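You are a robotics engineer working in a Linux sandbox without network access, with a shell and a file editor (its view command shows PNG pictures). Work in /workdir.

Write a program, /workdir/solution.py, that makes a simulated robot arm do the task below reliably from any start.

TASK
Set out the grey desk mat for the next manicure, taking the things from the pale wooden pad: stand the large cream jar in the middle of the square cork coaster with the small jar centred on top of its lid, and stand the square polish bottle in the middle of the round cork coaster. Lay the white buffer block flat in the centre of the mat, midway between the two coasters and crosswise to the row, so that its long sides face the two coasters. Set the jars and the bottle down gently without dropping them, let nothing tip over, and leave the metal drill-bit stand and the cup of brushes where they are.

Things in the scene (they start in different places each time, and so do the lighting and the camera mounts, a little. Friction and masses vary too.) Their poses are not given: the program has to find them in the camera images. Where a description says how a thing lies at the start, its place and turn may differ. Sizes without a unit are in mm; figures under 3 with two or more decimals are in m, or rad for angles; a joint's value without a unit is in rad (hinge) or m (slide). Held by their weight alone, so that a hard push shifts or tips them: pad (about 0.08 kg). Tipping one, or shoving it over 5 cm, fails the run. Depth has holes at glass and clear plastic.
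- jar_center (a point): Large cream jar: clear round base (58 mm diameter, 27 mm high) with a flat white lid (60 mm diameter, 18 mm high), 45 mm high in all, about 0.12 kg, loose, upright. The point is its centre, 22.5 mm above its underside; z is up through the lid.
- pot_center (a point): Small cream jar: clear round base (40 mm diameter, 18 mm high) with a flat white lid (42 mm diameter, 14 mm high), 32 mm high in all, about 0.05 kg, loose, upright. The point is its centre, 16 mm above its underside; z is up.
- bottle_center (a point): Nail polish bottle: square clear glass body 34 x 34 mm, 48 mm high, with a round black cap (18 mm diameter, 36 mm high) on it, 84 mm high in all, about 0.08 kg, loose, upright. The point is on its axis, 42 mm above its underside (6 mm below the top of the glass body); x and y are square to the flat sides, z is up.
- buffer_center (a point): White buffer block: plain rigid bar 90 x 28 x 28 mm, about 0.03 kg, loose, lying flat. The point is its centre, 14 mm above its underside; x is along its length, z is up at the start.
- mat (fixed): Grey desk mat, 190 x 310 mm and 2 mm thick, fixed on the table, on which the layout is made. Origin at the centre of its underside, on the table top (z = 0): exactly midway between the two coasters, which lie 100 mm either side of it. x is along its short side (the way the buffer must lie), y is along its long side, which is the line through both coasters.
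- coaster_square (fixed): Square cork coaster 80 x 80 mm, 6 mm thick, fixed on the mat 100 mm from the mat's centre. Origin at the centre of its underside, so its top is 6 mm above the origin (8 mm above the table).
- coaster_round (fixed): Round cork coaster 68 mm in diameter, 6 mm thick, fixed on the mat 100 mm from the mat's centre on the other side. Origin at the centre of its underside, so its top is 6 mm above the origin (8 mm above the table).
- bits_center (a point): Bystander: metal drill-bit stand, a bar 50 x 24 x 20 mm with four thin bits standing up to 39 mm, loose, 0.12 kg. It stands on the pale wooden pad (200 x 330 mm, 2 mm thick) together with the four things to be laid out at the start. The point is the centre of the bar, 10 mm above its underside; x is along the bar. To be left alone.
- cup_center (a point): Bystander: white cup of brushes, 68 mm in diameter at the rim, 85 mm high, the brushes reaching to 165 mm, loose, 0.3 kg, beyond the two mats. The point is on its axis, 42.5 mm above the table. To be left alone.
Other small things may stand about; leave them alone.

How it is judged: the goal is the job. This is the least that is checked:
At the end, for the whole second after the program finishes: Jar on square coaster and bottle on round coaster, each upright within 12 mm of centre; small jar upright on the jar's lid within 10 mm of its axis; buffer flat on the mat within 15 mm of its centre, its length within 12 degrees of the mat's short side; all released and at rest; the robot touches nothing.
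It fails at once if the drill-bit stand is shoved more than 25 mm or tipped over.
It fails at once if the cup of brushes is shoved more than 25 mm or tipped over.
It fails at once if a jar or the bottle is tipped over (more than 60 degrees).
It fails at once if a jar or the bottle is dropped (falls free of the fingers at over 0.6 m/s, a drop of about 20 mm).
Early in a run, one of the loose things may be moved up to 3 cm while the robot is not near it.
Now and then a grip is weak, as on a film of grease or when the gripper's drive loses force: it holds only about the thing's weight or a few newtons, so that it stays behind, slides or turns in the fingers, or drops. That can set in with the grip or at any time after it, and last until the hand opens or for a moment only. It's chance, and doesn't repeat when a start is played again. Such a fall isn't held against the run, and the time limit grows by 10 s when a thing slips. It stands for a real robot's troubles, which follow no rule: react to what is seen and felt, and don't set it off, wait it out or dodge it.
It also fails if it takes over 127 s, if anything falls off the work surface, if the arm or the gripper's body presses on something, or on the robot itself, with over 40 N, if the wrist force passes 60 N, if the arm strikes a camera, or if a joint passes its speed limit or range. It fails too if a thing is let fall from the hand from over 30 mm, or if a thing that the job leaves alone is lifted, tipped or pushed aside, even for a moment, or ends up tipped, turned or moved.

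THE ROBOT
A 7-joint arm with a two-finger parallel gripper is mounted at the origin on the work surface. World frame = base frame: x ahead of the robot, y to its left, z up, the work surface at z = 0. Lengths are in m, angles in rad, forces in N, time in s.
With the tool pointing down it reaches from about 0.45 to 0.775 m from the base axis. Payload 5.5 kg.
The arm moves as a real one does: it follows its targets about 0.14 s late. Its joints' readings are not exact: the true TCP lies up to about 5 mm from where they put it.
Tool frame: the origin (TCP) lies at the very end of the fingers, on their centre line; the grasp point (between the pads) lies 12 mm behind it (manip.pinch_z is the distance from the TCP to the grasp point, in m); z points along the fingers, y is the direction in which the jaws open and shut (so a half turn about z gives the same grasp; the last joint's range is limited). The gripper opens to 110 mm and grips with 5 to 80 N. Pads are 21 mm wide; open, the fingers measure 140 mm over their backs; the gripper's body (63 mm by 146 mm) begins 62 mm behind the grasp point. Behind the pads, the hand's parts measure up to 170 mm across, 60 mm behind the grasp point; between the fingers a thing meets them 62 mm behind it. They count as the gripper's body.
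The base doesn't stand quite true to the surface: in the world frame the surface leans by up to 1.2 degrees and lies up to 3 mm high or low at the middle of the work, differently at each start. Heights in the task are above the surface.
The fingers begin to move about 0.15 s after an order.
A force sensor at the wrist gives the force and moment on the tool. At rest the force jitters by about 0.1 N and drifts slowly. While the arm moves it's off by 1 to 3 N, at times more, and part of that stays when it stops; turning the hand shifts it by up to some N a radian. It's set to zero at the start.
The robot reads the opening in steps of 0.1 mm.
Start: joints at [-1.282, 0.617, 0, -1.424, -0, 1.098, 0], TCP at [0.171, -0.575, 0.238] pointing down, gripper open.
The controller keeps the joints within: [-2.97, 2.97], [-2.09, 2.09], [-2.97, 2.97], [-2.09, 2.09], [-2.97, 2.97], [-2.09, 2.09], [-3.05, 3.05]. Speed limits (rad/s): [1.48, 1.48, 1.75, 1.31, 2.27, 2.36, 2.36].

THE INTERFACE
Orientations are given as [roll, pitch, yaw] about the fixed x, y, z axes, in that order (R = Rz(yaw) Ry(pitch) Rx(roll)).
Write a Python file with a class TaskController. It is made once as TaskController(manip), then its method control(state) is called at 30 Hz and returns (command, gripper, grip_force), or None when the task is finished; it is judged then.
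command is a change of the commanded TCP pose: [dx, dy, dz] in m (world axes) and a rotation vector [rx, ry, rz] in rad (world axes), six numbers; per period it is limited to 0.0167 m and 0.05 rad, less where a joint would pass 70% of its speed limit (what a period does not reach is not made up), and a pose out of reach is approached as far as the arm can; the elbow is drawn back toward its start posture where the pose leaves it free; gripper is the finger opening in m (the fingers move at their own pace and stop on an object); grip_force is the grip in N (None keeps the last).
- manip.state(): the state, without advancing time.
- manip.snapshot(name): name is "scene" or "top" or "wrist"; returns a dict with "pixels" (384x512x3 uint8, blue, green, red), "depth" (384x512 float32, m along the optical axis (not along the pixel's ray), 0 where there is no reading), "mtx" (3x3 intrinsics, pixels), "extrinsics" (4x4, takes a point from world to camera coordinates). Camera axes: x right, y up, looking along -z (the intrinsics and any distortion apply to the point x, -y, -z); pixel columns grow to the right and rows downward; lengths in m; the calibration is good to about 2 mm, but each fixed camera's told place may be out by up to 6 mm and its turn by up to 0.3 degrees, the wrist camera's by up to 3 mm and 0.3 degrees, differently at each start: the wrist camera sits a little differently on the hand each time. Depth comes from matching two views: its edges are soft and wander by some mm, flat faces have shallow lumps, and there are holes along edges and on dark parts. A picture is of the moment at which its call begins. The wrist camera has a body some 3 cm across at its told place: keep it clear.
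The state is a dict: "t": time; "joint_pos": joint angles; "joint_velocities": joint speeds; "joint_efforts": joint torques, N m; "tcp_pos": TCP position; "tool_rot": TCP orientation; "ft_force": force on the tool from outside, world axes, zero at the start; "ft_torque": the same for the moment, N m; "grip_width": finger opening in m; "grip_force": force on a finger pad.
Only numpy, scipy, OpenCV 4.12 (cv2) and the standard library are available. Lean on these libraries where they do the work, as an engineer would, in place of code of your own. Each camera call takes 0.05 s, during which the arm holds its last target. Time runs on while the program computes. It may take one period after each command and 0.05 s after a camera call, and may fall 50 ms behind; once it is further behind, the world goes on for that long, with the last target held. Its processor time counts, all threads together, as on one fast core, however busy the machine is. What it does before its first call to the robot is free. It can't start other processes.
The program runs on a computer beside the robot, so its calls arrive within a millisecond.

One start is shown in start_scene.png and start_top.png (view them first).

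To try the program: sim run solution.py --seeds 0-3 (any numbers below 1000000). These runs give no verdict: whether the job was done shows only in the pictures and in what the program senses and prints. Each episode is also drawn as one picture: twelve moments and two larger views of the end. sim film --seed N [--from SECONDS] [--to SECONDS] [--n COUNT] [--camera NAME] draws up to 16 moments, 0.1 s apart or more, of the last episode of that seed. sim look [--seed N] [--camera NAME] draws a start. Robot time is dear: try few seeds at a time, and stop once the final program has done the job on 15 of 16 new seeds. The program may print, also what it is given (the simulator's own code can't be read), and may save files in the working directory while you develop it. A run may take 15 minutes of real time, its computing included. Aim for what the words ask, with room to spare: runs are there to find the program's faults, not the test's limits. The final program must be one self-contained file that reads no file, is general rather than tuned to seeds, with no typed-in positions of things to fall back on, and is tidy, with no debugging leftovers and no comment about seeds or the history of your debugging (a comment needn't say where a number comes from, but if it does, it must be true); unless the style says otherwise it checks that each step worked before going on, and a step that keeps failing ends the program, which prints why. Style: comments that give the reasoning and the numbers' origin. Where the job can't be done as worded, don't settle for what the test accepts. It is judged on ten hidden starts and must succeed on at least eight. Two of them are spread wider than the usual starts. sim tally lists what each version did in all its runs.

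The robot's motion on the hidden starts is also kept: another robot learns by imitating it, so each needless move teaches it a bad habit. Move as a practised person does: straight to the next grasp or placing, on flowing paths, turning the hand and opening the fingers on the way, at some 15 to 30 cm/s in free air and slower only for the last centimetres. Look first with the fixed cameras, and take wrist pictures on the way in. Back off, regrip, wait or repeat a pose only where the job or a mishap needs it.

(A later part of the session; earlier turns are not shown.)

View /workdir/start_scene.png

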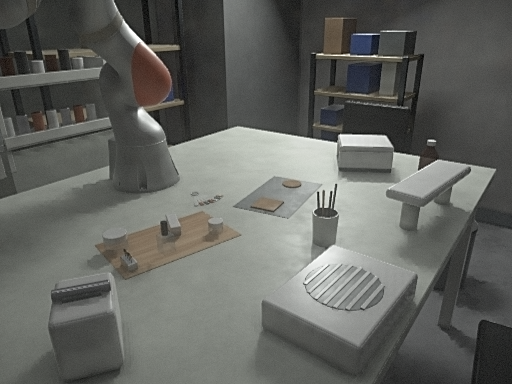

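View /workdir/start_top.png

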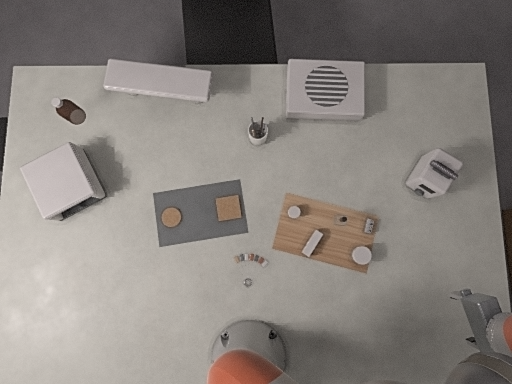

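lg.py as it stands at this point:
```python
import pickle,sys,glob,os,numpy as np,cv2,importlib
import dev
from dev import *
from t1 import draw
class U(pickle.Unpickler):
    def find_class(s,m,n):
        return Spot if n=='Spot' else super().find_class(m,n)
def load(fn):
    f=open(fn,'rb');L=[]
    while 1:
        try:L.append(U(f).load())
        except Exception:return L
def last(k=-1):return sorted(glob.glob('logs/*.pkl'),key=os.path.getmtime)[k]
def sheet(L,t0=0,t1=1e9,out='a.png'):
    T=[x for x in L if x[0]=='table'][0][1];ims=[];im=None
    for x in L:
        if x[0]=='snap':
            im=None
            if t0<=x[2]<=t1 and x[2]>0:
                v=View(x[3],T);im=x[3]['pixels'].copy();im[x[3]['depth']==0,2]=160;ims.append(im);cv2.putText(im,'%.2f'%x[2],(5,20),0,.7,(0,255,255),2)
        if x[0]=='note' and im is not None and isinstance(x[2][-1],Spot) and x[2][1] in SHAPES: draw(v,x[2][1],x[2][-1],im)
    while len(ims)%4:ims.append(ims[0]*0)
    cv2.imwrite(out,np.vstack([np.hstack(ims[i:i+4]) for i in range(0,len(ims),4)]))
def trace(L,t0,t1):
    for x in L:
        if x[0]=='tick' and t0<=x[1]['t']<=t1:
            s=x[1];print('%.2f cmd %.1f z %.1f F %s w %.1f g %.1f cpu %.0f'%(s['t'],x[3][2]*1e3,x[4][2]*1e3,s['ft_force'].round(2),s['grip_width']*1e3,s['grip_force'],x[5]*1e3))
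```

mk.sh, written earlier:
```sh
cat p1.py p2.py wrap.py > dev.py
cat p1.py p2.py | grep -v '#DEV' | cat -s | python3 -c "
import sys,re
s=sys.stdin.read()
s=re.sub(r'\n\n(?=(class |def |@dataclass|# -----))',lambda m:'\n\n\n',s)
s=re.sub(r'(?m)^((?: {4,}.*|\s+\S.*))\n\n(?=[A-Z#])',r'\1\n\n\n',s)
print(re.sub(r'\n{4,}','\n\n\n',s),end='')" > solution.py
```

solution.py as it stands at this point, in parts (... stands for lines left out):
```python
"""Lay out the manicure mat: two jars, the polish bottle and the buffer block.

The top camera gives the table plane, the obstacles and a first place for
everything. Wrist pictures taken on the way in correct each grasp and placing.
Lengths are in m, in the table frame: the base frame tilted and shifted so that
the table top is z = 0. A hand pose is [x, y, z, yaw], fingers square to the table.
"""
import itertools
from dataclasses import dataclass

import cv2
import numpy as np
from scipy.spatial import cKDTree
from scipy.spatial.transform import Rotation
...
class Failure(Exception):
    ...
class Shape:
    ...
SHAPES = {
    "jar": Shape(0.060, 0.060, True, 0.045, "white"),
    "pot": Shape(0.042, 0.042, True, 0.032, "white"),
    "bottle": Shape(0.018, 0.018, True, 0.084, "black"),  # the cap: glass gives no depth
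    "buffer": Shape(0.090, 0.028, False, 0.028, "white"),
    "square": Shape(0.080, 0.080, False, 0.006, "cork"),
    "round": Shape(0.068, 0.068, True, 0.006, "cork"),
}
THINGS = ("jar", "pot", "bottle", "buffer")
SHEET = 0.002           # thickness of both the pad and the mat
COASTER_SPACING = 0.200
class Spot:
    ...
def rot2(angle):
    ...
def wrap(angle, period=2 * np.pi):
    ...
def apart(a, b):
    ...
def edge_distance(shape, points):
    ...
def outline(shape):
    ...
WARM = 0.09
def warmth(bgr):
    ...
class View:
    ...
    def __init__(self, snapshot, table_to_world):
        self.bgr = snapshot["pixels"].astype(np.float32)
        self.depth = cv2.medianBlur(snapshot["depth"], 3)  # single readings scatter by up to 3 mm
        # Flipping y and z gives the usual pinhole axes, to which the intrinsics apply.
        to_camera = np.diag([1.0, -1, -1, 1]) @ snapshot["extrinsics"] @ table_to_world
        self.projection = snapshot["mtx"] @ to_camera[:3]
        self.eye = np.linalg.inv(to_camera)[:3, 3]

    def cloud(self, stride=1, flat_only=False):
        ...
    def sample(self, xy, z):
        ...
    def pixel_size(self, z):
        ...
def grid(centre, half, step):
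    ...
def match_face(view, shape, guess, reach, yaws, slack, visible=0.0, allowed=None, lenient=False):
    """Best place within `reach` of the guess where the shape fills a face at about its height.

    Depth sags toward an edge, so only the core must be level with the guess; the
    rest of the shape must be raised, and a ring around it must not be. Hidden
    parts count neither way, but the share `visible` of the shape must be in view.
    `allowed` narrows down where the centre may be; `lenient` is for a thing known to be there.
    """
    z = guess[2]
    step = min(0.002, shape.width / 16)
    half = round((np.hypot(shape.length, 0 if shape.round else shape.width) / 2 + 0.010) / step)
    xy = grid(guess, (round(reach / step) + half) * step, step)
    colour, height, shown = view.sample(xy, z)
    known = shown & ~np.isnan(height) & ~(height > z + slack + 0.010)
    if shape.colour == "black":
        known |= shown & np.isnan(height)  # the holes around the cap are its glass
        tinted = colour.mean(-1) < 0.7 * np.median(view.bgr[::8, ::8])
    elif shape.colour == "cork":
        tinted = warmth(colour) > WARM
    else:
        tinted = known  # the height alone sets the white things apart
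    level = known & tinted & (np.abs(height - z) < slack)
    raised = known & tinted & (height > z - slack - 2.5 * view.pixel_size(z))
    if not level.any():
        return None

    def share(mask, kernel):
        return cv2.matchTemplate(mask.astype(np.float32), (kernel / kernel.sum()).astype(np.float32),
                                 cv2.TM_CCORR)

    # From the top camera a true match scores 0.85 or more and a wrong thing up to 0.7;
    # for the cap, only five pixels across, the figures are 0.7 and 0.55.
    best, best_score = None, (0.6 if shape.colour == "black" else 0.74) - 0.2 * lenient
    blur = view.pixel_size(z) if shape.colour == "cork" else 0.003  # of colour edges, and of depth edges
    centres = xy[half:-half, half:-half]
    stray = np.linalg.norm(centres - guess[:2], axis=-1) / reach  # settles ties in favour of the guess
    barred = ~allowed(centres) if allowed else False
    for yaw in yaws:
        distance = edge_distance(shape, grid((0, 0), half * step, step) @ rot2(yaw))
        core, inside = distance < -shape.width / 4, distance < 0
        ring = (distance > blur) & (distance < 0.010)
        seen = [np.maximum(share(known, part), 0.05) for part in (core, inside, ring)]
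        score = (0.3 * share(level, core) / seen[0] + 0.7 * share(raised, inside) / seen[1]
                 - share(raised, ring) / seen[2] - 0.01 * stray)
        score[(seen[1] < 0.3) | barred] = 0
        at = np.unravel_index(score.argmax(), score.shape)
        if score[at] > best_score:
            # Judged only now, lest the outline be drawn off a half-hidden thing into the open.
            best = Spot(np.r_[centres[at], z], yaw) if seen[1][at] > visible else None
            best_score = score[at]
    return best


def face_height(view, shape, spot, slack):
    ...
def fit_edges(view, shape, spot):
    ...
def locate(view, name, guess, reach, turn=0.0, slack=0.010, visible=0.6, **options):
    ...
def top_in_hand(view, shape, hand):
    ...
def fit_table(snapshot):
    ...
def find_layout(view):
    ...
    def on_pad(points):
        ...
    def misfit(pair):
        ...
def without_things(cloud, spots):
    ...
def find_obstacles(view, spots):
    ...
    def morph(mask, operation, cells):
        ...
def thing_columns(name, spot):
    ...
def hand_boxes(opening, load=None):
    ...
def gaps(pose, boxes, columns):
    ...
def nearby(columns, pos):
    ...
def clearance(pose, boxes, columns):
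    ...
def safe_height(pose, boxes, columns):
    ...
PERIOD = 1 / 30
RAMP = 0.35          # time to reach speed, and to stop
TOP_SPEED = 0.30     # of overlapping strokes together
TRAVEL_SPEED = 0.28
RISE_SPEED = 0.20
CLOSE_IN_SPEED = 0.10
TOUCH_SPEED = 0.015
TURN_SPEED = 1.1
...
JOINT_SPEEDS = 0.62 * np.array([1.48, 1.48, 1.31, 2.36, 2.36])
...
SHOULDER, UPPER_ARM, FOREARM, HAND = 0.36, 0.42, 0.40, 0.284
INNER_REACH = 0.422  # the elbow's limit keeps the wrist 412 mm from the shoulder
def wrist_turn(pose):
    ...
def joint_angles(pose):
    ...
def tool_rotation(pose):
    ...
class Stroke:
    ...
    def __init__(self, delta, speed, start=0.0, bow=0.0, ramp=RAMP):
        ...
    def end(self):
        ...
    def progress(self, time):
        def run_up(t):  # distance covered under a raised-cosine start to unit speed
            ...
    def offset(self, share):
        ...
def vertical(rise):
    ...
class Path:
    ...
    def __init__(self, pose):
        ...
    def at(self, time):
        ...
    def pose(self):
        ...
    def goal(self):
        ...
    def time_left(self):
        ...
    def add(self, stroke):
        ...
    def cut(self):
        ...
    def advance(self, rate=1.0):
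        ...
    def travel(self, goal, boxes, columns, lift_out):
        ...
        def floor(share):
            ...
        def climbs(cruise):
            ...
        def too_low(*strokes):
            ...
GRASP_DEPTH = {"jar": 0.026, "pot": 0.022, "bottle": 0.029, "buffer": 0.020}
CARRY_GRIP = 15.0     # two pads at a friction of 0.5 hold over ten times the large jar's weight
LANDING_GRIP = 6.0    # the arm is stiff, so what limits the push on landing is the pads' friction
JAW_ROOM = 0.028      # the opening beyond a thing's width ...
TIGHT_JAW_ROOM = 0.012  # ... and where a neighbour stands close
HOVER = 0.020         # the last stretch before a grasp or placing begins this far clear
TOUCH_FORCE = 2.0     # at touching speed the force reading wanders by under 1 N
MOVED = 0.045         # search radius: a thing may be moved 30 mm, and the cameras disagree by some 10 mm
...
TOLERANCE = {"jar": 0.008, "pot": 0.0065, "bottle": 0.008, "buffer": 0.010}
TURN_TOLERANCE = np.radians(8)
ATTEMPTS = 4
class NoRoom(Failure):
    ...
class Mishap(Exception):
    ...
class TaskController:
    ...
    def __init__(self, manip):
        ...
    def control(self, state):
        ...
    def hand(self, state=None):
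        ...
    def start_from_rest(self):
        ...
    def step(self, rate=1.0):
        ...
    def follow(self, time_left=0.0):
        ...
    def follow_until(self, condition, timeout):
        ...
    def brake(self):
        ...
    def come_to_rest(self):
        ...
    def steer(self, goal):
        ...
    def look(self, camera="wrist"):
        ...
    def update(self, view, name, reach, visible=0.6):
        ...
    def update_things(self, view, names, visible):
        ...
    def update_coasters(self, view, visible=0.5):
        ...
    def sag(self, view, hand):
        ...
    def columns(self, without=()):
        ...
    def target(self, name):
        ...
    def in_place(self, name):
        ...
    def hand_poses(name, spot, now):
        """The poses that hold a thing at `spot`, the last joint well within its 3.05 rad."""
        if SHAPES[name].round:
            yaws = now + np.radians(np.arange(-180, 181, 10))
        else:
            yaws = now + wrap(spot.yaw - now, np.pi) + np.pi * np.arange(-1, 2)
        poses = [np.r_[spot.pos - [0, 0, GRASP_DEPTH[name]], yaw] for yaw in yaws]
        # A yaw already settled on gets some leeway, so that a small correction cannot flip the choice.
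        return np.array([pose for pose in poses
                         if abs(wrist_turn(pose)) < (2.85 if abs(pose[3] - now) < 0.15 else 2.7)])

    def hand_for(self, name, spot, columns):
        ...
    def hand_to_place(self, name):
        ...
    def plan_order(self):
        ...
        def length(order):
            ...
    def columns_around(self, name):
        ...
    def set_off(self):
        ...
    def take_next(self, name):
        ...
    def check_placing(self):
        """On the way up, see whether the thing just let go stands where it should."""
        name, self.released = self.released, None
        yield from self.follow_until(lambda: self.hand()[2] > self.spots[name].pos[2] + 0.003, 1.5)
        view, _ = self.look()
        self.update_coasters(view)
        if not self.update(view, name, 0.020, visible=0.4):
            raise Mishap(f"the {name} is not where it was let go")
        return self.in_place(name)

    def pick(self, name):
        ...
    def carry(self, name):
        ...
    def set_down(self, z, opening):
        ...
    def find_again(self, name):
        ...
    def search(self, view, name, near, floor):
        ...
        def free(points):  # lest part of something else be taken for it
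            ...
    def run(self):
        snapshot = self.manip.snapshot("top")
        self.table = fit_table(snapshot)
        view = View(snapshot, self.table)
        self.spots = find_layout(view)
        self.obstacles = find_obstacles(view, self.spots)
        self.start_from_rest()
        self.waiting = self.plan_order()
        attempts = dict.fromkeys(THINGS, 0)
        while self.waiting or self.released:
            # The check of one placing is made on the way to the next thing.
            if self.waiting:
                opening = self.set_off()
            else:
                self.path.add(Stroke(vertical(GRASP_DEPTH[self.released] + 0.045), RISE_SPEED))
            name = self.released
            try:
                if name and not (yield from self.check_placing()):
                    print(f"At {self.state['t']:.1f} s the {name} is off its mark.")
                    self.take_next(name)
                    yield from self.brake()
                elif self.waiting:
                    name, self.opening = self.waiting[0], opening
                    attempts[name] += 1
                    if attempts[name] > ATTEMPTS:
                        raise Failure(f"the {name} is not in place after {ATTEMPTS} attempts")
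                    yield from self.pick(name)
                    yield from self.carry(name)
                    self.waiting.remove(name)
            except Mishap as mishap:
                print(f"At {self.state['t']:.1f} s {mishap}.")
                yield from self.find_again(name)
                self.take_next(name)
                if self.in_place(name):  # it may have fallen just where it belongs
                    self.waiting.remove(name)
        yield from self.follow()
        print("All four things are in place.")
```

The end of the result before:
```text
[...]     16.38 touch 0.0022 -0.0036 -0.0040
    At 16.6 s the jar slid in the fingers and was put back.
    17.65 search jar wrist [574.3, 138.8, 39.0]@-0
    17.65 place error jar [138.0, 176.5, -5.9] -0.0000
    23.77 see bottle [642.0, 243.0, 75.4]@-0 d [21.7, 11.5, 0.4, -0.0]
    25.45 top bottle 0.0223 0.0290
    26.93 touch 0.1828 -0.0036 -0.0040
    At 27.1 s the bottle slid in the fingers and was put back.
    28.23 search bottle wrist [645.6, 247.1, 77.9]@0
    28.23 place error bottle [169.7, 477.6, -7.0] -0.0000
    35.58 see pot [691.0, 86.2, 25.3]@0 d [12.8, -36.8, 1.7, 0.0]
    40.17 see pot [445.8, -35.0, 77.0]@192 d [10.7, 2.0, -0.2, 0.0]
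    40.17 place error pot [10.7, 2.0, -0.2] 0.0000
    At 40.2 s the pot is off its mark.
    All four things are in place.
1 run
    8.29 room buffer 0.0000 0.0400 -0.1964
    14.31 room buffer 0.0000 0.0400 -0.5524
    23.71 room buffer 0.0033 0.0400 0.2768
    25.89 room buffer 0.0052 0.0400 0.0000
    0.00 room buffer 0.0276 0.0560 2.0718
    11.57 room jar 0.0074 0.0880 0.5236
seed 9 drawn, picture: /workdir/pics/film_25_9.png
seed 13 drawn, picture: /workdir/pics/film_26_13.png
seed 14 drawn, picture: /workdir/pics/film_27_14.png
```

```bash
cd /workdir; python3 -c "
from lg import *
for fn in sorted(glob.glob('logs/*.pkl'),key=os.path.getmtime):
  L=load(fn);K=[x for x in L if x[0]=='tick']
  if not K:continue
  T=[x for x in L if x[0]=='table'][0][1];v=View(L[0][3],T);S=find_layout(v)
  w=lambda v,p,h:np.median(warmth(v.sample(grid(p,h,.004),p[2])[0]))
  q=np.array([x[1]['joint_pos'] for x in K]);P=np.array([x[3] for x in K])
  cw=[w(View(L[i][3],T),S['round'].pos,.012) for i in []]
  ws=np.concatenate([warmth(x[3]['pixels'][:250:8,::8].astype('f')).ravel() for x in L if x[0]=='snap' and x[1]=='wrist'])
  print(fn[5:15],'table %.3f cork %.3f'%(w(v,np.array([.5,0,0]),.4),w(v,S['round'].pos,.02)),'wrist grey %.3f warm %.3f'%(np.percentile(ws[ws<.09],90),np.percentile(ws[ws>.09],20)),abs(q).max(0).round(2),'rmin %.3f'%np.hypot(P[:,0],P[:,1]).min(),'cpu',round(max(x[5] for x in K[1:])*1e3))
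"
```

View /workdir/pics/film_26_13.png

```text
2356865002 table 0.025 cork 0.149 wrist grey 0.041 warm 0.168 [1.28 0.96 0.14 2.06 0.14 1.11 1.75] rmin 0.418 cpu 27
2581587625 table 0.023 cork 0.160 wrist grey 0.042 warm 0.160 [1.29 1.15 0.33 1.95 0.26 1.1  0.7 ] rmin 0.461 cpu 31
2581618017 table 0.024 cork 0.153 wrist grey 0.036 warm 0.161 [1.28 1.11 0.33 1.95 0.38 1.11 2.28] rmin 0.457 cpu 28
2581640732 table 0.017 cork 0.166 wrist grey 0.032 warm 0.153 [1.28 1.12 0.34 2.01 0.27 1.11 0.62] rmin 0.433 cpu 27
2581598709 table 0.015 cork 0.156 wrist grey 0.040 warm 0.168 [1.29 0.99 0.29 1.89 0.23 1.11 0.88] rmin 0.479 cpu 26
2654883620 table 0.026 cork 0.148 wrist grey 0.040 warm 0.154 [1.28 1.03 0.17 1.85 0.21 1.1  0.71] rmin 0.488 cpu 28
2654837546 table 0.015 cork 0.132 wrist grey 0.029 warm 0.152 [1.28 0.99 0.23 1.95 0.21 1.1  0.63] rmin 0.457 cpu 29
2654813853 table 0.017 cork 0.149 wrist grey 0.036 warm 0.165 [1.29 0.99 0.25 1.94 0.17 1.11 1.4 ] rmin 0.461 cpu 29
2654761342 table 0.017 cork 0.163 wrist grey 0.035 warm 0.154 [1.28 1.01 0.34 2.03 0.23 1.12 0.95] rmin 0.432 cpu 27
2666393975 table 0.024 cork 0.138 wrist grey 0.040 warm 0.167 [1.28 1.1  0.37 1.83 0.29 1.12 0.76] rmin 0.487 cpu 33
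2669281340 table 0.011 cork 0.158 wrist grey 0.028 warm 0.156 [1.29 1.1  0.35 1.92 0.28 1.1  1.04] rmin 0.459 cpu 29
2669142314 table 0.026 cork 0.154 wrist grey 0.038 warm 0.169 [1.28 1.   0.15 1.79 0.15 1.1  0.58] rmin 0.505 cpu 29
2771442862 table 0.026 cork 0.148 wrist grey 0.041 warm 0.157 [1.28 1.05 0.16 1.91 0.17 1.1  0.89] rmin 0.468 cpu 115
2796676412 table 0.033 cork 0.165 wrist grey 0.052 warm 0.165 [1.28 1.16 0.28 1.85 0.22 1.13 0.67] rmin 0.465 cpu 114
2796683849 table 0.024 cork 0.138 wrist grey 0.039 warm 0.169 [1.28 1.02 0.37 1.8  0.29 1.21 0.71] rmin 0.487 cpu 123
2859042191 table 0.033 cork 0.165 wrist grey 0.050 warm 0.169 [1.28 1.16 0.28 1.96 0.22 1.13 1.12] rmin 0.452 cpu 122
2880326672 table 0.013 cork 0.143 wrist grey 0.028 warm 0.150 [1.28 0.98 0.4  1.94 0.28 1.18 0.67] rmin 0.459 cpu 64
2894146754 table 0.017 cork 0.165 wrist grey 0.028 warm 0.148 [1.28 1.12 0.14 2.03 0.18 1.1  2.79] rmin 0.437 cpu 40
```

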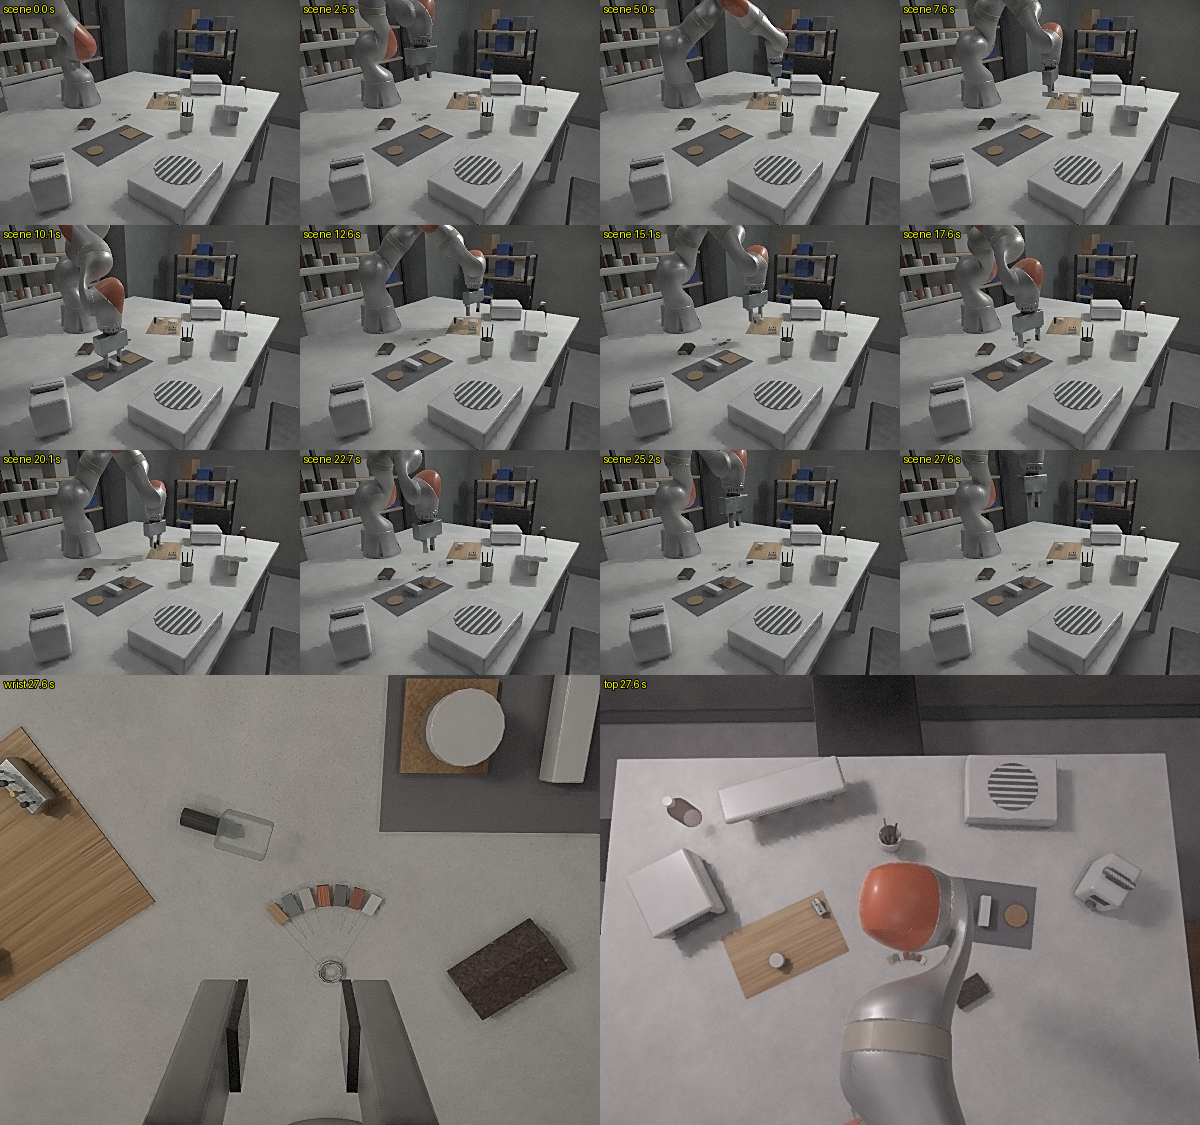

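```bash
cd /workdir; python3 -c "
from lg import *
print(max(abs(x[1]['joint_pos'][6]-wrist_turn(x[4])) for fn in glob.glob('logs/*.pkl')[:] for x in load(fn) if x[0]=='tick' and abs(wrist_turn(x[4]))<3))"
python3 - <<'E'
def rep(s,a,b):
    assert s.count(a)==1,a
    return s.replace(a,b)
s=open('p2.py').read()
s=rep(s,"(2.85 if abs(pose[3] - now) < 0.15 else 2.7)","(2.65 if abs(pose[3] - now) < 0.15 else 2.5)")
s=rep(s,'''        return self.in_place(name)
''','''        off = apart(self.spots[name].pos, self.target(name).pos)
        print(f"At {self.state['t']:.1f} s the {name} stands {1000 * off:.1f} mm from its mark.")
        return self.in_place(name)
''')
s=rep(s,'''                    print(f"At {self.state['t']:.1f} s the {name} is off its mark.")
''','')
open('p2.py','w').write(s)
E
sh mk.sh; cat -n solution.py | sed -n '295,900p'; awk 'length>115{print FILENAME": "FNR}' solution.py
```

```text
0.28912235017543764
   295	
   296	    def on_pad(points):
   297	        own = (points - pad_centre) @ rot2(np.radians(pad_angle))
   298	        return (np.abs(own) < np.array(pad_size) / 2 + 0.015).all(-1)
   299	
   300	    # The coasters are the pair 200 mm apart with the right areas, the square one the larger.
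   301	    def misfit(pair):
   302	        (small, a), (large, b) = pair
   303	        return (abs(apart(a[0], b[0]) / COASTER_SPACING - 1) * 3
   304	                + abs(small / (np.pi * 0.034 ** 2) - 1) + abs(large / 0.080 ** 2 - 1))
   305	
   306	    (_, disc), (_, square) = min(itertools.combinations(patches, 2), key=misfit)
   307	    top = SHEET + SHAPES["square"].height
   308	    spots = {name: locate(view, name, Spot(np.r_[box[0], top], np.radians(box[2])), 0.012, lenient=True)
   309	             for name, box in (("round", disc), ("square", square))}
   310	    for name in THINGS:
   311	        guess = Spot(np.r_[pad_centre, SHEET + SHAPES[name].height])
   312	        reach = 0.2  # the pad's half diagonal
   313	        spots[name] = locate(view, name, guess, reach, np.pi / 2, 0.007, allowed=on_pad, lenient=True)
   314	    missing = [name for name, spot in spots.items() if spot is None]
   315	    if missing:
   316	        raise Failure("the top camera does not show: " + ", ".join(missing))
   317	    return spots
   318	
   319	
   320	# ------------------------------------------------------------------- clearance
   321	
   322	
   323	def without_things(cloud, spots):
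   324	    """The points that belong neither to the four things nor to the coasters."""
   325	    for name in spots:
   326	        own = (cloud[:, :2] - spots[name].pos[:2]) @ rot2(spots[name].yaw)
   327	        blur = 0.028 if name == "bottle" else 0.014  # soft depth edges, and the glass under the cap
   328	        cloud = cloud[(edge_distance(SHAPES[name], own) > blur) | (cloud[:, 2] > spots[name].pos[2] + 0.025)]
   329	    return cloud
   330	
   331	
   332	def find_obstacles(view, spots):
   333	    """Everything that is to be left alone, as upright columns [x, y, top]."""
   334	    cell = 0.008
   335	    cloud = view.cloud()
   336	    # The robot's base and its parked hand stand at x < 0.3.
   337	    cloud = cloud[(cloud[:, 2] > 0.014) & (cloud[:, 0] > 0.3) & (np.hypot(cloud[:, 0], cloud[:, 1]) < 0.95)]
   338	    cloud = without_things(cloud, spots)
   339	    tops = np.zeros((240, 240), np.float32)
   340	    corner = np.array([0.0, -0.96])
   341	    np.maximum.at(tops, tuple(((cloud[:, :2] - corner) / cell).astype(int).T), cloud[:, 2])
   342	
   343	    def morph(mask, operation, cells):
   344	        disc = cv2.getStructuringElement(cv2.MORPH_ELLIPSE, (cells, cells))
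   345	        return cv2.morphologyEx(mask.astype(np.uint8), operation, disc) > 0
   346	
   347	    _, labels, stats, _ = cv2.connectedComponentsWithStats((tops > 0).astype(np.uint8))
   348	    tops[stats[labels, cv2.CC_STAT_AREA] < 4] = 0  # depth noise
   349	    # Drill bits and brushes are too thin to show. So all that stands is taken to be as high as
   350	    # the bits, and all that is tall but too slim for a 100 mm disc as high as the brushes.
   351	    tops[tops > 0] = np.maximum(tops[tops > 0], 0.041)
   352	    bulky = morph(morph(tops > 0, cv2.MORPH_CLOSE, 3), cv2.MORPH_OPEN, 13)
   353	    slim = morph((tops > 0.06) & ~morph(bulky, cv2.MORPH_DILATE, 11), cv2.MORPH_DILATE, 3)
   354	    tops[slim] = np.maximum(tops[slim], 0.168)
   355	    return np.c_[(np.argwhere(tops > 0) + 0.5) * cell + corner, tops[tops > 0]]
   356	
   357	
   358	def thing_columns(name, spot):
   359	    """The columns that a thing fills."""
   360	    rim = outline(SHAPES[name])[0][::3] @ rot2(spot.yaw).T + spot.pos[:2]
   361	    columns = np.c_[rim, np.full(len(rim), spot.pos[2])]
   362	    if name == "bottle":  # the glass: 24 mm to its corners, 36 mm below the top of the cap
   363	        glass = (columns - spot.pos) * 0.024 / 0.009 + spot.pos - [0, 0, 0.036]
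   364	        columns = np.vstack([columns, glass])
   365	    return columns
   366	
   367	
   368	def hand_boxes(opening, load=None):
   369	    """The hand as boxes about the TCP: [centre x, half x, half y, height of the underside]."""
   370	    boxes = [[0, 0.011, opening / 2 + 0.015, 0],  # fingers
   371	             [0, 0.032, 0.085, 0.072],            # gripper body
   372	             [-0.068, 0.036, 0.024, 0.118],       # camera, told to be 84 mm aside and 137 mm up
   373	             [0, 0.075, 0.075, 0.150]]            # wrist
   374	    if load:
   375	        shape = SHAPES[load]
   376	        half = (0.024, 0.024) if load == "bottle" else (shape.length / 2, shape.width / 2)
   377	        boxes.append([0, *half, GRASP_DEPTH[load] - shape.height])
   378	    return np.array(boxes)
   379	
   380	
   381	def gaps(pose, boxes, columns):
   382	    """Sideways and upward gap between each box of the hand and each column."""
   383	    own = (columns[:, :2] - pose[:2]) @ rot2(pose[3])
   384	    dx = np.maximum(np.abs(own[:, 0] - boxes[:, 0, None]) - boxes[:, 1, None], 0)
   385	    dy = np.maximum(np.abs(own[:, 1]) - boxes[:, 2, None], 0)
   386	    return np.hypot(dx, dy), pose[2] + boxes[:, 3, None] - columns[:, 2]
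   387	
   388	
   389	def nearby(columns, pos):
   390	    return columns[(np.abs(columns[:, :2] - pos[:2]) < 0.16).all(1)]
   391	
   392	
   393	def clearance(pose, boxes, columns):
   394	    side, up = gaps(pose, boxes, nearby(columns, pose))
   395	    return float(np.hypot(side, np.maximum(up, 0)).min(initial=1.0))
   396	
   397	
   398	def safe_height(pose, boxes, columns):
   399	    """Lowest TCP height for passing by: 20 mm over all that is, or could have been moved, in the way."""
   400	    side, up = gaps(pose, boxes, nearby(columns, pose))
   401	    return pose[2] + 0.020 - up[side < 0.035].min(initial=1.0)
   402	
   403	
   404	# ---------------------------------------------------------------------- motion
   405	
   406	
   407	PERIOD = 1 / 30
   408	RAMP = 0.35          # time to reach speed, and to stop
   409	TOP_SPEED = 0.30     # of overlapping strokes together
   410	TRAVEL_SPEED = 0.28
   411	RISE_SPEED = 0.20
   412	CLOSE_IN_SPEED = 0.10
   413	TOUCH_SPEED = 0.015
   414	TURN_SPEED = 1.1
   415	# The controller cuts a step short at 70% of a joint's limit; stay under that (joints 1, 2, 4, 6, 7).
   416	JOINT_SPEEDS = 0.62 * np.array([1.48, 1.48, 1.31, 2.36, 2.36])
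   417	# Link lengths of a KUKA iiwa 14. They reproduce the start pose with 284 mm from wrist to TCP.
   418	SHOULDER, UPPER_ARM, FOREARM, HAND = 0.36, 0.42, 0.40, 0.284
   419	INNER_REACH = 0.422  # the elbow's limit keeps the wrist 412 mm from the shoulder
   420	
   421	
   422	def wrist_turn(pose):
   423	    """About the angle of the last joint, which is 0 when the tool's x points at the base."""
   424	    return np.arctan2(pose[1], pose[0]) + np.pi - pose[3]
   425	
   426	
   427	def joint_angles(pose):
   428	    """Joints 1, 2, 4, 6 and 7 with the elbow up; close enough to foresee their speeds."""
   429	    out, up = np.hypot(pose[0], pose[1]), pose[2] + HAND - SHOULDER
   430	    elbow = np.arccos(np.clip((out ** 2 + up ** 2 - UPPER_ARM ** 2 - FOREARM ** 2)
   431	                              / (2 * UPPER_ARM * FOREARM), -1, 1))
   432	    shoulder = np.arctan2(out, up) - np.arctan2(FOREARM * np.sin(elbow), UPPER_ARM + FOREARM * np.cos(elbow))
   433	    return np.array([np.arctan2(pose[1], pose[0]), shoulder, elbow, shoulder + elbow, wrist_turn(pose)])
   434	
   435	
   436	def tool_rotation(pose):
   437	    """Fingers down. Too near the base the hand leans outward a little, to spare the elbow."""
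   438	    out = np.hypot(pose[0], pose[1])
   439	    lean = max(0.0, INNER_REACH - out) / HAND
   440	    return (Rotation.from_rotvec(lean * np.array([-pose[1], pose[0], 0]) / out)
   441	            * Rotation.from_euler("xyz", [np.pi, 0, pose[3]]))
   442	
   443	
   444	class Stroke:
   445	    """One smooth displacement: speed up, cruise, slow down. Overlapping strokes make a flowing path."""
   446	
   447	    def __init__(self, delta, speed, start=0.0, bow=0.0, ramp=RAMP):
   448	        self.delta, self.start, self.bow, self.ramp = np.array(delta, float), start, bow, ramp
   449	        self.span = max(np.linalg.norm(self.delta[:3]) / speed, abs(self.delta[3]) / TURN_SPEED, ramp)
   450	
   451	    @property
   452	    def end(self):
   453	        return self.start + self.span + self.ramp
   454	
   455	    def progress(self, time):
   456	        def run_up(t):  # distance covered under a raised-cosine start to unit speed
   457	            early = np.clip(t, 0, self.ramp)
   458	            return (early - np.sin(np.pi * early / self.ramp) * self.ramp / np.pi) / 2 + np.maximum(t - self.ramp, 0)
   459	        return (run_up(time - self.start) - run_up(time - self.start - self.span)) / self.span
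   460	
   461	    def offset(self, share):
   462	        return self.delta * share + self.bow * 4 * share * (1 - share)
   463	
   464	
   465	def vertical(rise):
   466	    return np.array([0, 0, rise, 0.0])
   467	
   468	
   469	class Path:
   470	    """The commanded hand pose: a sum of strokes on a clock that slows where a joint would be too fast."""
   471	
   472	    def __init__(self, pose):
   473	        self.origin, self.strokes, self.clock = pose, [], 0.0
   474	
   475	    def at(self, time):
   476	        return self.origin + sum(s.offset(s.progress(time)) for s in self.strokes)
   477	
   478	    @property
   479	    def pose(self):
   480	        return self.at(self.clock)
   481	
   482	    @property
   483	    def goal(self):
   484	        return self.origin + sum(s.delta for s in self.strokes)
   485	
   486	    @property
   487	    def time_left(self):
   488	        return max([s.end - self.clock for s in self.strokes] + [0.0])
   489	
   490	    def add(self, stroke):
   491	        stroke.start += self.clock
   492	        self.strokes.append(stroke)
   493	
   494	    def cut(self):
   495	        self.origin, self.strokes = self.pose, []
   496	
   497	    def advance(self, rate=1.0):
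   498	        now, then = self.pose, self.at(self.clock + PERIOD)
   499	        needed = max(PERIOD, np.linalg.norm((then - now)[:3]) / TOP_SPEED,
   500	                     (np.abs(joint_angles(then) - joint_angles(now)) / JOINT_SPEEDS).max())
   501	        self.clock += PERIOD * min(rate, PERIOD / needed)
   502	        if self.time_left == 0:
   503	            self.cut()
   504	
   505	    def travel(self, goal, boxes, columns, lift_out):
   506	        """Up, across and down to `goal`, overlapped as far as the things in the way allow.
   507	
   508	        The first `lift_out` of the rise is all but straight up.
   509	        """
   510	        start = self.goal
   511	        across = Stroke((goal - start) * [1, 1, 0, 1], TRAVEL_SPEED)
   512	        # A straight line may cut inside the arm's reach: bow it outward just enough.
   513	        shares = np.linspace(0, 1, 25)
   514	        middle = (start + goal)[:2] / 2
   515	        limit = min(0.46, np.hypot(*start[:2]), np.hypot(*goal[:2])) - 0.002
   516	        for bow in np.arange(0, 0.25, 0.01):
   517	            across.bow = bow * np.r_[middle / np.hypot(*middle), 0, 0]
   518	            poses = np.array([start + across.offset(share) for share in shares])
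   519	            if np.hypot(poses[:, 0], poses[:, 1]).min() > limit:
   520	                break
   521	        length = np.linalg.norm(np.diff(poses[:, :2], axis=0), axis=1).sum()
   522	        across.span = max(across.span, length / TRAVEL_SPEED)
   523	        swept = length + 0.08 * abs(across.delta[3])  # the hand's ends are some 80 mm from its axis
   524	        heights = np.array([safe_height(pose, boxes, columns) for pose in poses])
   525	
   526	        def floor(share):
   527	            # The last stretch slopes down from 35 mm higher, which gives the camera its view.
   528	            wanted = np.maximum(np.interp(share, shares, heights),
   529	                                np.minimum(goal[2] + np.minimum(0.035, (1 - share) * swept),
   530	                                           start[2] + lift_out + share * swept))
   531	            wanted = np.maximum(wanted, np.minimum(start[2] + lift_out, goal[2] + (1 - share) * swept))
   532	            # Both ends are known to be clear, and can be left and reached steeply.
   533	            return np.minimum(wanted, np.minimum(start[2] + 10 * share * swept,
   534	                                                 goal[2] + 10 * (1 - share) * swept))
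   535	
   536	        def climbs(cruise):
   537	            return Stroke(vertical(cruise - start[2]), RISE_SPEED), Stroke(vertical(goal[2] - cruise), RISE_SPEED)
   538	
   539	        def too_low(*strokes):
   540	            times = np.arange(0, across.end + PERIOD, PERIOD)
   541	            z = start[2] + sum(stroke.delta[2] * stroke.progress(times) for stroke in strokes)
   542	            return (z < floor(across.progress(times)) - 0.002).any()
   543	
   544	        needs = floor(np.linspace(0, 1, 200))
   545	        up, down = climbs(needs[120:].max())
   546	        if up.delta[2] < 0:  # from high up, glide down over the whole way if nothing forbids it
   547	            up.span = max(up.span, across.span - down.span - 0.1)
   548	        if up.delta[2] >= 0 or too_low(up):
   549	            up, down = climbs(max(needs.max(), start[2]))
   550	        while across.start < up.end and too_low(up):
   551	            across.start += PERIOD
   552	        down.start = max(up.end - RAMP, across.end - down.end)
   553	        while down.start < across.end and too_low(up, down):
   554	            down.start += PERIOD
   555	        for stroke in (up, across, down):
   556	            if np.abs(stroke.delta).max() > 1e-5:
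   557	                self.add(stroke)
   558	
   559	
   560	# -------------------------------------------------------------------- the task
   561	
   562	
   563	# How far the fingertips go below a thing's top. The pads then cover the lid, the cap
   564	# or the upper buffer, and the tips stay 7 mm or more above the support or the glass.
   565	GRASP_DEPTH = {"jar": 0.026, "pot": 0.022, "bottle": 0.029, "buffer": 0.020}
   566	CARRY_GRIP = 15.0     # two pads at a friction of 0.5 hold over ten times the large jar's weight
   567	LANDING_GRIP = 6.0    # the arm is stiff, so what limits the push on landing is the pads' friction
   568	JAW_ROOM = 0.028      # the opening beyond a thing's width ...
   569	TIGHT_JAW_ROOM = 0.012  # ... and where a neighbour stands close
   570	HOVER = 0.020         # the last stretch before a grasp or placing begins this far clear
   571	TOUCH_FORCE = 2.0     # at touching speed the force reading wanders by under 1 N
   572	MOVED = 0.045         # search radius: a thing may be moved 30 mm, and the cameras disagree by some 10 mm
   573	# A placing is done again if it is further off than this: two thirds of what the task allows.
< truncated lines 281-349 >
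...""
   643	        while self.path.time_left > time_left:
   644	            yield from self.step()
   645	
   646	    def follow_until(self, condition, timeout):
   647	        """Move on until the condition holds; says whether it did."""
   648	        deadline = self.state["t"] + timeout
   649	        while not condition():
   650	            if self.state["t"] > deadline:
   651	                return False
   652	            yield from self.step()
   653	        return True
   654	
   655	    def brake(self):
   656	        """Give up the path, slowing down along it."""
   657	        for rate in np.linspace(1, 0, 8)[1:-1]:
   658	            if self.path.strokes:
   659	                yield from self.step(rate)
   660	        self.path.cut()
   661	
   662	    def come_to_rest(self):
   663	        yield from self.follow()
   664	        for _ in range(12):  # 0.4 s, about three times the arm's lag
   665	            yield from self.step()
   666	        self.start_from_rest()
   667	
   668	    def steer(self, goal):
   669	        """Blend a sideways correction into the motion; run on until the way down may begin."""
   670	        delta = (goal - self.path.goal) * [1, 1, 0, 1]
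   671	        self.path.add(Stroke(delta, 0.15, ramp=0.2))
   672	        large = np.hypot(*delta[:2]) + 0.05 * abs(delta[3]) > 0.012  # about the room beside each finger
   673	        yield from self.follow(0.2 if large else RAMP)
   674	
   675	    # -- seeing
   676	
   677	    def look(self, camera="wrist"):
   678	        """A picture, and the hand's pose at that moment."""
   679	        hand = self.hand(self.manip.state())
   680	        return View(self.manip.snapshot(camera), self.table), hand
   681	
   682	    def update(self, view, name, reach, visible=0.6):
   683	        """Take a thing's place from the picture if it shows there; says whether it did."""
   684	        turn = 0.3 if name == "buffer" else 0.0
   685	        spot = locate(view, name, self.spots[name], reach, turn, visible=visible)
   686	        if spot:
   687	            self.spots[name] = spot
   688	        return spot is not None
   689	
   690	    def update_things(self, view, names, visible):
   691	        """Update those of the named things that the picture shows, and return their names.
   692	
   693	        The first picture also carries over, to all that it does not show, the
   694	        offset between the top camera and the hand.
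   695	        """
   696	        if not self.aligned:
   697	            heights = view.cloud(8)[:, 2]
   698	            self.floor = np.median(heights[np.abs(heights) < 0.02]) - SHEET / 2  # part table, part pad
   699	            self.obstacles[:, 2] += self.floor
   700	            for spot in self.spots.values():
   701	                spot.pos[2] += self.floor
   702	        before = {name: self.spots[name].pos for name in names}
   703	        seen = [name for name in names if self.update(view, name, MOVED, visible)]
   704	        if not self.aligned:
   705	            self.aligned = True
   706	            shifts = [(self.spots[name].pos - before[name])[:2] for name in seen]
   707	            shifts = [shift for shift in shifts if np.hypot(*shift) < 0.016]  # more means it was moved
   708	            if shifts:
   709	                self.obstacles[:, :2] += np.median(shifts, axis=0)
   710	                for name in self.spots.keys() - set(seen):
   711	                    self.spots[name].pos[:2] += np.median(shifts, axis=0)
   712	        return seen
   713	
   714	    def update_coasters(self, view, visible=0.5):
   715	        before = {name: self.spots[name].pos for name in ("square", "round")}
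   716	        seen = [name for name in before if self.update(view, name, 0.025, visible)]
   717	        if len(seen) == 1:  # they are fixed to one mat, so the other one is off by as much
   718	            other = "round" if seen == ["square"] else "square"
   719	            self.spots[other].pos = before[other] + self.spots[seen[0]].pos - before[seen[0]]
   720	        self.mat_seen |= bool(seen)
   721	
   722	    def sag(self, view, hand):
   723	        """How far the held thing has slid down the pads."""
   724	        top = top_in_hand(view, SHAPES[self.held], hand)
   725	        return 0.0 if top is None else max(0.0, GRASP_DEPTH[self.held] - top)
   726	
   727	    # -- planning
   728	
   729	    def columns(self, without=()):
   730	        return np.vstack([self.obstacles] + [thing_columns(name, self.spots[name])
   731	                                             for name in THINGS if name not in without])
   732	
   733	    def target(self, name):
   734	        """Where a thing's top face is to end up."""
   735	        square, disc = self.spots["square"].pos, self.spots["round"].pos
   736	        support = {"jar": square, "bottle": disc, "pot": self.spots["jar"].pos,
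   737	                   "buffer": (square + disc) / 2 - [0, 0, SHAPES["square"].height]}[name]
   738	        row = square - disc
   739	        return Spot(support + [0, 0, SHAPES[name].height], np.arctan2(row[1], row[0]) + np.pi / 2)
   740	
   741	    def in_place(self, name):
   742	        spot, target = self.spots[name], self.target(name)
   743	        return (apart(spot.pos, target.pos) < TOLERANCE[name] and abs(spot.pos[2] - target.pos[2]) < 0.005
   744	                and (SHAPES[name].round or abs(wrap(spot.yaw - target.yaw, np.pi)) < TURN_TOLERANCE))
   745	
   746	    @staticmethod
   747	    def hand_poses(name, spot, now):
   748	        """The poses that hold a thing at `spot`, the last joint well within its 3.05 rad."""
   749	        if SHAPES[name].round:
   750	            yaws = now + np.radians(np.arange(-180, 181, 10))
   751	        else:
   752	            yaws = now + wrap(spot.yaw - now, np.pi) + np.pi * np.arange(-1, 2)
   753	        poses = [np.r_[spot.pos - [0, 0, GRASP_DEPTH[name]], yaw] for yaw in yaws]
   754	        # A yaw already settled on gets some leeway, so that a small correction cannot flip the choice.
   755	        return np.array([pose for pose in poses
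   756	                         if abs(wrist_turn(pose)) < (2.65 if abs(pose[3] - now) < 0.15 else 2.5)])
   757	
   758	    def hand_for(self, name, spot, columns):
   759	        """The pose and opening for a thing at `spot` that take least turning and leave room all round."""
   760	        now = self.path.goal[3]
   761	        poses = self.hand_poses(name, spot, now)
   762	        turning = np.abs(poses[:, 3] - now)
   763	        if name == "buffer" and not self.held:  # its two grasps also differ in the turn they leave for placing
   764	            target = self.target(name)
   765	            turning += [np.abs(self.hand_poses(name, target, pose[3])[:, 3] - pose[3]).min() for pose in poses]
   766	        columns = nearby(columns, spot.pos)
   767	        for opening in SHAPES[name].width + np.array([JAW_ROOM, TIGHT_JAW_ROOM]):
   768	            room = np.array([clearance(pose, hand_boxes(opening), columns) for pose in poses])
   769	            # Each mm short of 20 mm of room is worth 0.05 rad of turning, and far more under 8 mm.
   770	            cost = turning + 50 * np.maximum(0, 0.020 - room) + 1000 * np.maximum(0, 0.008 - room)
   771	            best = cost.argmin()
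   772	            if room[best] > 0.006:
   773	                break
   774	        if room[best] <= 0:
   775	            raise NoRoom(f"there is no room for the hand around the {name}")
   776	        return poses[best], opening
   777	
   778	    def hand_to_place(self, name):
   779	        return self.hand_for(name, self.target(name), self.columns([name, "jar"] if name == "pot" else [name]))
   780	
   781	    def plan_order(self):
   782	        """The shortest round that keeps three rules.
   783	
   784	        The small jar goes last, as the stack would be in the way of the gripper's body.
   785	        The bottle is that tall too: it follows the buffer, unless it hems the buffer in.
   786	        The large jar does not go first, as it hides its coaster from the wrist camera.
   787	        """
   788	        buffer = self.spots["buffer"]
   789	        grasp = np.r_[buffer.pos - [0, 0, GRASP_DEPTH["buffer"]], buffer.yaw]
   790	        hemmed_in = clearance(grasp, hand_boxes(SHAPES["buffer"].width + JAW_ROOM),
   791	                              thing_columns("bottle", self.spots["bottle"])) < 0.015
   792	        first, other = ("bottle", "buffer") if hemmed_in else ("buffer", "bottle")
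   793	
   794	        def length(order):
   795	            stops = []
   796	            for name in order:
   797	                stops += [self.spots[name].pos, self.target("jar" if name == "pot" else name).pos]
   798	            return sum(map(apart, stops, stops[1:]))
   799	
   800	        return min([first, other, "jar", "pot"], [first, "jar", other, "pot"], key=length)
   801	
   802	    # -- the steps
   803	
   804	    def columns_around(self, name):
   805	        """What the hand must avoid when it takes a thing: all but the thing and what it stands on."""
   806	        stacked = name == "pot" and apart(self.spots["pot"].pos, self.spots["jar"].pos) < SHAPES["jar"].width / 2
   807	        return self.columns([name, "jar"] if stacked else [name])
   808	
   809	    def set_off(self):
   810	        """Start toward the next thing and return the opening for it. One that is hemmed in waits its turn."""
   811	        for name in self.waiting:
   812	            if name == "pot" and "jar" in self.waiting:
   813	                continue
   814	            try:
   815	                pose, opening = self.hand_for(name, self.spots[name], self.columns_around(name))
   816	                break
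   817	            except NoRoom:
   818	                pass
   819	        else:
   820	            raise NoRoom("there is no room for the hand around the " + ", ".join(self.waiting))
   821	        self.take_next(name)
   822	        lift_out = GRASP_DEPTH[self.released] + 0.010 if self.released else 0.0
   823	        self.path.travel(pose + vertical(GRASP_DEPTH[name] + HOVER), hand_boxes(0.090), self.columns(), lift_out)
   824	        return opening
   825	
   826	    def take_next(self, name):
   827	        self.waiting = [name] + [other for other in self.waiting if other != name]
   828	
   829	    def check_placing(self):
   830	        """On the way up, see whether the thing just let go stands where it should."""
   831	        name, self.released = self.released, None
   832	        yield from self.follow_until(lambda: self.hand()[2] > self.spots[name].pos[2] + 0.003, 1.5)
   833	        view, _ = self.look()
   834	        self.update_coasters(view)
   835	        if not self.update(view, name, 0.020, visible=0.4):
   836	            raise Mishap(f"the {name} is not where it was let go")
   837	        off = apart(self.spots[name].pos, self.target(name).pos)
   838	        print(f"At {self.state['t']:.1f} s the {name} stands {1000 * off:.1f} mm from its mark.")
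   839	        return self.in_place(name)
   840	
   841	    def pick(self, name):
   842	        """Finish the approach with a look at the thing and its neighbours, and close on it."""
   843	        # The second look, from straight above, is needed only if a finger hides the thing in the first.
   844	        for time_left, visible in ((0.45, 0.8), (0.1, 0.5)):
   845	            yield from self.follow(time_left)
   846	            view, hand = self.look()
   847	            if name in self.update_things(view, self.waiting, visible):
   848	                break
   849	        else:
   850	            raise Mishap(f"the {name} is not where it was seen")
   851	        # Whatever else stands there now counts too, in case it has been moved.
   852	        cloud = view.cloud(6, flat_only=True)
   853	        cloud = cloud[(cloud[:, 2] > self.floor + 0.014) & (cloud[:, 2] < hand[2] - 0.012)]
   854	        columns = np.vstack([self.columns_around(name), without_things(cloud, self.spots)])
   855	        try:
   856	            goal, self.opening = self.hand_for(name, self.spots[name], columns)
   857	        except NoRoom as no_room:
   858	            raise Mishap(str(no_room)) from None
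   859	        yield from self.steer(goal)
   860	        self.path.add(Stroke(vertical(goal[2] - self.path.goal[2]), CLOSE_IN_SPEED))
   861	        yield from self.follow(0.1)  # the fingers start late enough for the arm to have arrived
   862	        self.opening, self.grip = 0.0, CARRY_GRIP
   863	        width = SHAPES[name].width
   864	        yield from self.follow_until(lambda: self.state["grip_force"] > CARRY_GRIP / 2
   865	                                     or self.state["grip_width"] < width - 0.004, 0.8)
   866	        if abs(self.state["grip_width"] - width) > 0.004:
   867	            raise Mishap(f"the fingers did not close on the {name}")
   868	        self.held = name
   869	
   870	    def carry(self, name):
   871	        """Take the held thing to its place and stand it there."""
   872	        taken_at, opening = self.path.goal, SHAPES[name].width + TIGHT_JAW_ROOM
   873	        goal, _ = self.hand_to_place(name)
   874	        self.path.travel(goal + vertical(HOVER), hand_boxes(SHAPES[name].width, name), self.columns([name]), 0.025)
   875	        yield from self.follow_until(lambda: self.hand()[2] > taken_at[2] + 0.012, 1.0)
   876	        sag = self.sag(*self.look())
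   877	        if sag > 0.004:  # sliding already, it would not last the trip
   878	            yield from self.brake()
   879	            self.path.add(Stroke((taken_at - self.path.goal) * [1, 1, 0, 1], TRAVEL_SPEED, ramp=0.2))
   880	            yield from self.set_down(taken_at[2] + sag, opening)
   881	            raise Mishap(f"the {name} slid in the fingers and was put back")
   882	        yield from self.follow(0.45)
   883	        view, hand = self.look()
   884	        sag = self.sag(view, hand)
   885	        # A support hidden by the load keeps its place from earlier pictures; the placing is checked anyway.
   886	        if name == "pot":
   887	            self.update(view, "jar", 0.015, visible=0.8)
   888	        else:
   889	            self.update_coasters(view)
   890	            if not self.mat_seen:
   891	                yield from self.follow(0.25)
   892	                self.update_coasters(self.look()[0], visible=0.4)
   893	        goal, opening = self.hand_to_place(name)
   894	        yield from self.steer(goal)
   895	        self.spots[name] = self.target(name)
   896	        yield from self.set_down(goal[2] + sag, opening)
   897	
   898	    def set_down(self, z, opening):
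   899	        """Lower the held thing until it is felt to land, expected at TCP height z, and let go."""
   900	        self.path.add(Stroke(vertical(z + 0.003 - self.path.goal[2]), CLOSE_IN_SPEED))
solution.py: 458
```

```bash
cd /workdir; python3 - <<'E'
def rep(s,a,b):
    assert s.count(a)==1,a
    return s.replace(a,b)
s=open('p2.py').read()
s=rep(s,'''        yield from self.follow_until(lambda: self.state["grip_force"] > CARRY_GRIP / 2
                                     or self.state["grip_width"] < width - 0.004, 0.8)
''','''        yield from self.follow_until(lambda: self.state["grip_width"] < width + 0.003, 0.8)
        yield from self.step()  # in one period the fingers either seat or pass the thing's width
''')
s=rep(s,'''        yield from self.brake()
        # The thing may''','''        descent = lost_at[2] - self.path.pose[2]
        if descent > 0.005:  # the arm trails its target: call it back before it comes down on the thing
            self.path.cut()
            self.path.add(Stroke(vertical(descent), RISE_SPEED, ramp=0.1))
        else:
            yield from self.brake()
        # The thing may''')
s=rep(s,'''            return (early - np.sin(np.pi * early / self.ramp) * self.ramp / np.pi) / 2 + np.maximum(t - self.ramp, 0)
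''','''            eased = (early - np.sin(np.pi * early / self.ramp) * self.ramp / np.pi) / 2
            return eased + np.maximum(t - self.ramp, 0)

''')
s=rep(s,'''        def floor(share):
            # The last stretch slopes down from 35 mm higher, which gives the camera its view.
            wanted = np.maximum(np.interp(share, shares, heights),
                                np.minimum(goal[2] + np.minimum(0.035, (1 - share) * swept),
                                           start[2] + lift_out + share * swept))
            wanted = np.maximum(wanted, np.minimum(start[2] + lift_out, goal[2] + (1 - share) * swept))
            # Both ends are known to be clear, and can be left and reached steeply.
            return np.minimum(wanted, np.minimum(start[2] + 10 * share * swept,
                                                 goal[2] + 10 * (1 - share) * swept))
''','''        def least_height(share):
            gone, to_go = share * swept, (1 - share) * swept
            # The last stretch slopes down from 35 mm higher, which gives the camera its view.
            coming_in = np.minimum(goal[2] + np.minimum(0.035, to_go), start[2] + lift_out + gone)
            going_out = np.minimum(start[2] + lift_out, goal[2] + to_go)
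            wanted = np.max([np.interp(share, shares, heights), coming_in, going_out], axis=0)
            # Both ends are known to be clear, and can be left and reached steeply.
            return np.min([wanted, start[2] + 10 * gone, goal[2] + 10 * to_go], axis=0)
''')
s=rep(s,"z < floor(across","z < least_height(across")
s=rep(s,'''needs = floor(np.linspace(0, 1, 200))
        up, down = climbs(needs[120:].max())''','''needs = least_height(np.linspace(0, 1, 200))
        up, down = climbs(needs[120:].max())  # what the last 40% of the way calls for''')
s=rep(s,"are too thin to show. So all that stands is taken to be as high as\n    # the bits,","are too thin to rely on. So all that stands is taken to be as high as\n    # the bits,")
s=rep(s,'''the last joint well within its 3.05 rad."""''','''with the last joint inside its 3.05 rad.

        The elbow swings a little, so wrist_turn can be out by 0.3 rad.
        """''')
s=rep(s,"TURN_SPEED = 1.1\n","TURN_SPEED = 1.1     # rad/s; the other speeds are in m/s\n")
open('p2.py','w').write(s)
s=open('p1.py').read()
s=rep(s,"scatter by up to 3 mm","of the top camera scatter by some 3 mm")
s=rep(s,"a wrong thing up to 0.7;","a wrong thing up to about 0.7;")
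s=rep(s,"fingers square to the table.\n","fingers square to the table.\nThe large jar is called \"jar\" and the small one \"pot\".\n")
open('p1.py','w').write(s)
E
sh mk.sh; grep -c "note\|DEV" solution.py; sim run solution.py --seeds 100-107 | tee fin1.txt | grep -v drawn
```

```text
0
seed 100: ran (22.95 s, 0.23 s of it while the program computed)
  peaks (forces smoothed over 0.04 s; joint_speed as a share of its limit): {'wrist_N': 11.14, 'joint_speed': 0.45}
  printed:
    At 8.5 s the buffer stands 2.5 mm from its mark.
    At 14.8 s the bottle stands 0.2 mm from its mark.
    Stopped at 21.6 s: there is no room for the hand around the pot.
seed 101: ran (30.62 s, 0.23 s of it while the program computed)
  peaks (forces smoothed over 0.04 s; joint_speed as a share of its limit): {'wrist_N': 11.32, 'joint_speed': 0.57}
  printed:
    At 9.3 s the buffer stands 1.9 mm from its mark.
    At 15.8 s the jar stands 0.9 mm from its mark.
    At 22.0 s the bottle stands 1.1 mm from its mark.
    At 29.0 s the pot stands 0.8 mm from its mark.
    All four things are in place.
seed 102: ran (27.42 s, 0.23 s of it while the program computed)
  peaks (forces smoothed over 0.04 s; joint_speed as a share of its limit): {'wrist_N': 11.66, 'joint_speed': 0.47}
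  printed:
    At 7.8 s the buffer stands 0.7 mm from its mark.
    At 13.6 s the jar stands 0.5 mm from its mark.
    At 20.2 s the bottle stands 0.6 mm from its mark.
    At 25.8 s the pot stands 0.5 mm from its mark.
    All four things are in place.
seed 103: ran (30.84 s, 0.23 s of it while the program computed)
  peaks (forces smoothed over 0.04 s; joint_speed as a share of its limit): {'wrist_N': 11.9, 'joint_speed': 0.46}
  printed:
    At 8.2 s the buffer stands 3.7 mm from its mark.
    At 15.5 s the jar stands 1.0 mm from its mark.
    At 22.5 s the bottle stands 1.2 mm from its mark.
    At 29.3 s the pot stands 1.4 mm from its mark.
    All four things are in place.
seed 104: ran (27.02 s, 0.21 s of it while the program computed)
  peaks (forces smoothed over 0.04 s; joint_speed as a share of its limit): {'wrist_N': 13.22, 'joint_speed': 0.41}
  printed:
    At 7.3 s the buffer stands 0.8 mm from its mark.
    At 13.1 s the jar stands 0.2 mm from its mark.
    At 19.7 s the bottle stands 0.8 mm from its mark.
    At 25.4 s the pot stands 1.2 mm from its mark.
    All four things are in place.
seed 105: ran (29.22 s, 0.21 s of it while the program computed)
  peaks (forces smoothed over 0.04 s; joint_speed as a share of its limit): {'wrist_N': 12.37, 'joint_speed': 0.5}
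  printed:
    At 7.0 s the buffer stands 3.7 mm from its mark.
    At 13.2 s the jar stands 3.3 mm from its mark.
    At 19.6 s the bottle stands 2.7 mm from its mark.
    At 27.6 s the pot stands 3.2 mm from its mark.
    All four things are in place.
seed 106: ran (21.92 s, 0.22 s of it while the program computed)
  peaks (forces smoothed over 0.04 s; joint_speed as a share of its limit): {'wrist_N': 12.59, 'joint_speed': 0.45}
  printed:
    At 8.2 s the bottle stands 0.4 mm from its mark.
    At 14.8 s the jar stands 1.2 mm from its mark.
    Stopped at 20.6 s: there is no room for the hand around the buffer.
seed 107: ran (28.93 s, 0.22 s of it while the program computed)
  peaks (forces smoothed over 0.04 s; joint_speed as a share of its limit): {'wrist_N': 13.27, 'joint_speed': 0.38}
  printed:
    At 7.2 s the buffer stands 1.1 mm from its mark.
    At 13.8 s the jar stands 1.5 mm from its mark.
    At 21.6 s the bottle stands 1.0 mm from its mark.
    At 27.4 s the pot stands 1.5 mm from its mark.
    All four things are in place.
8 run
```

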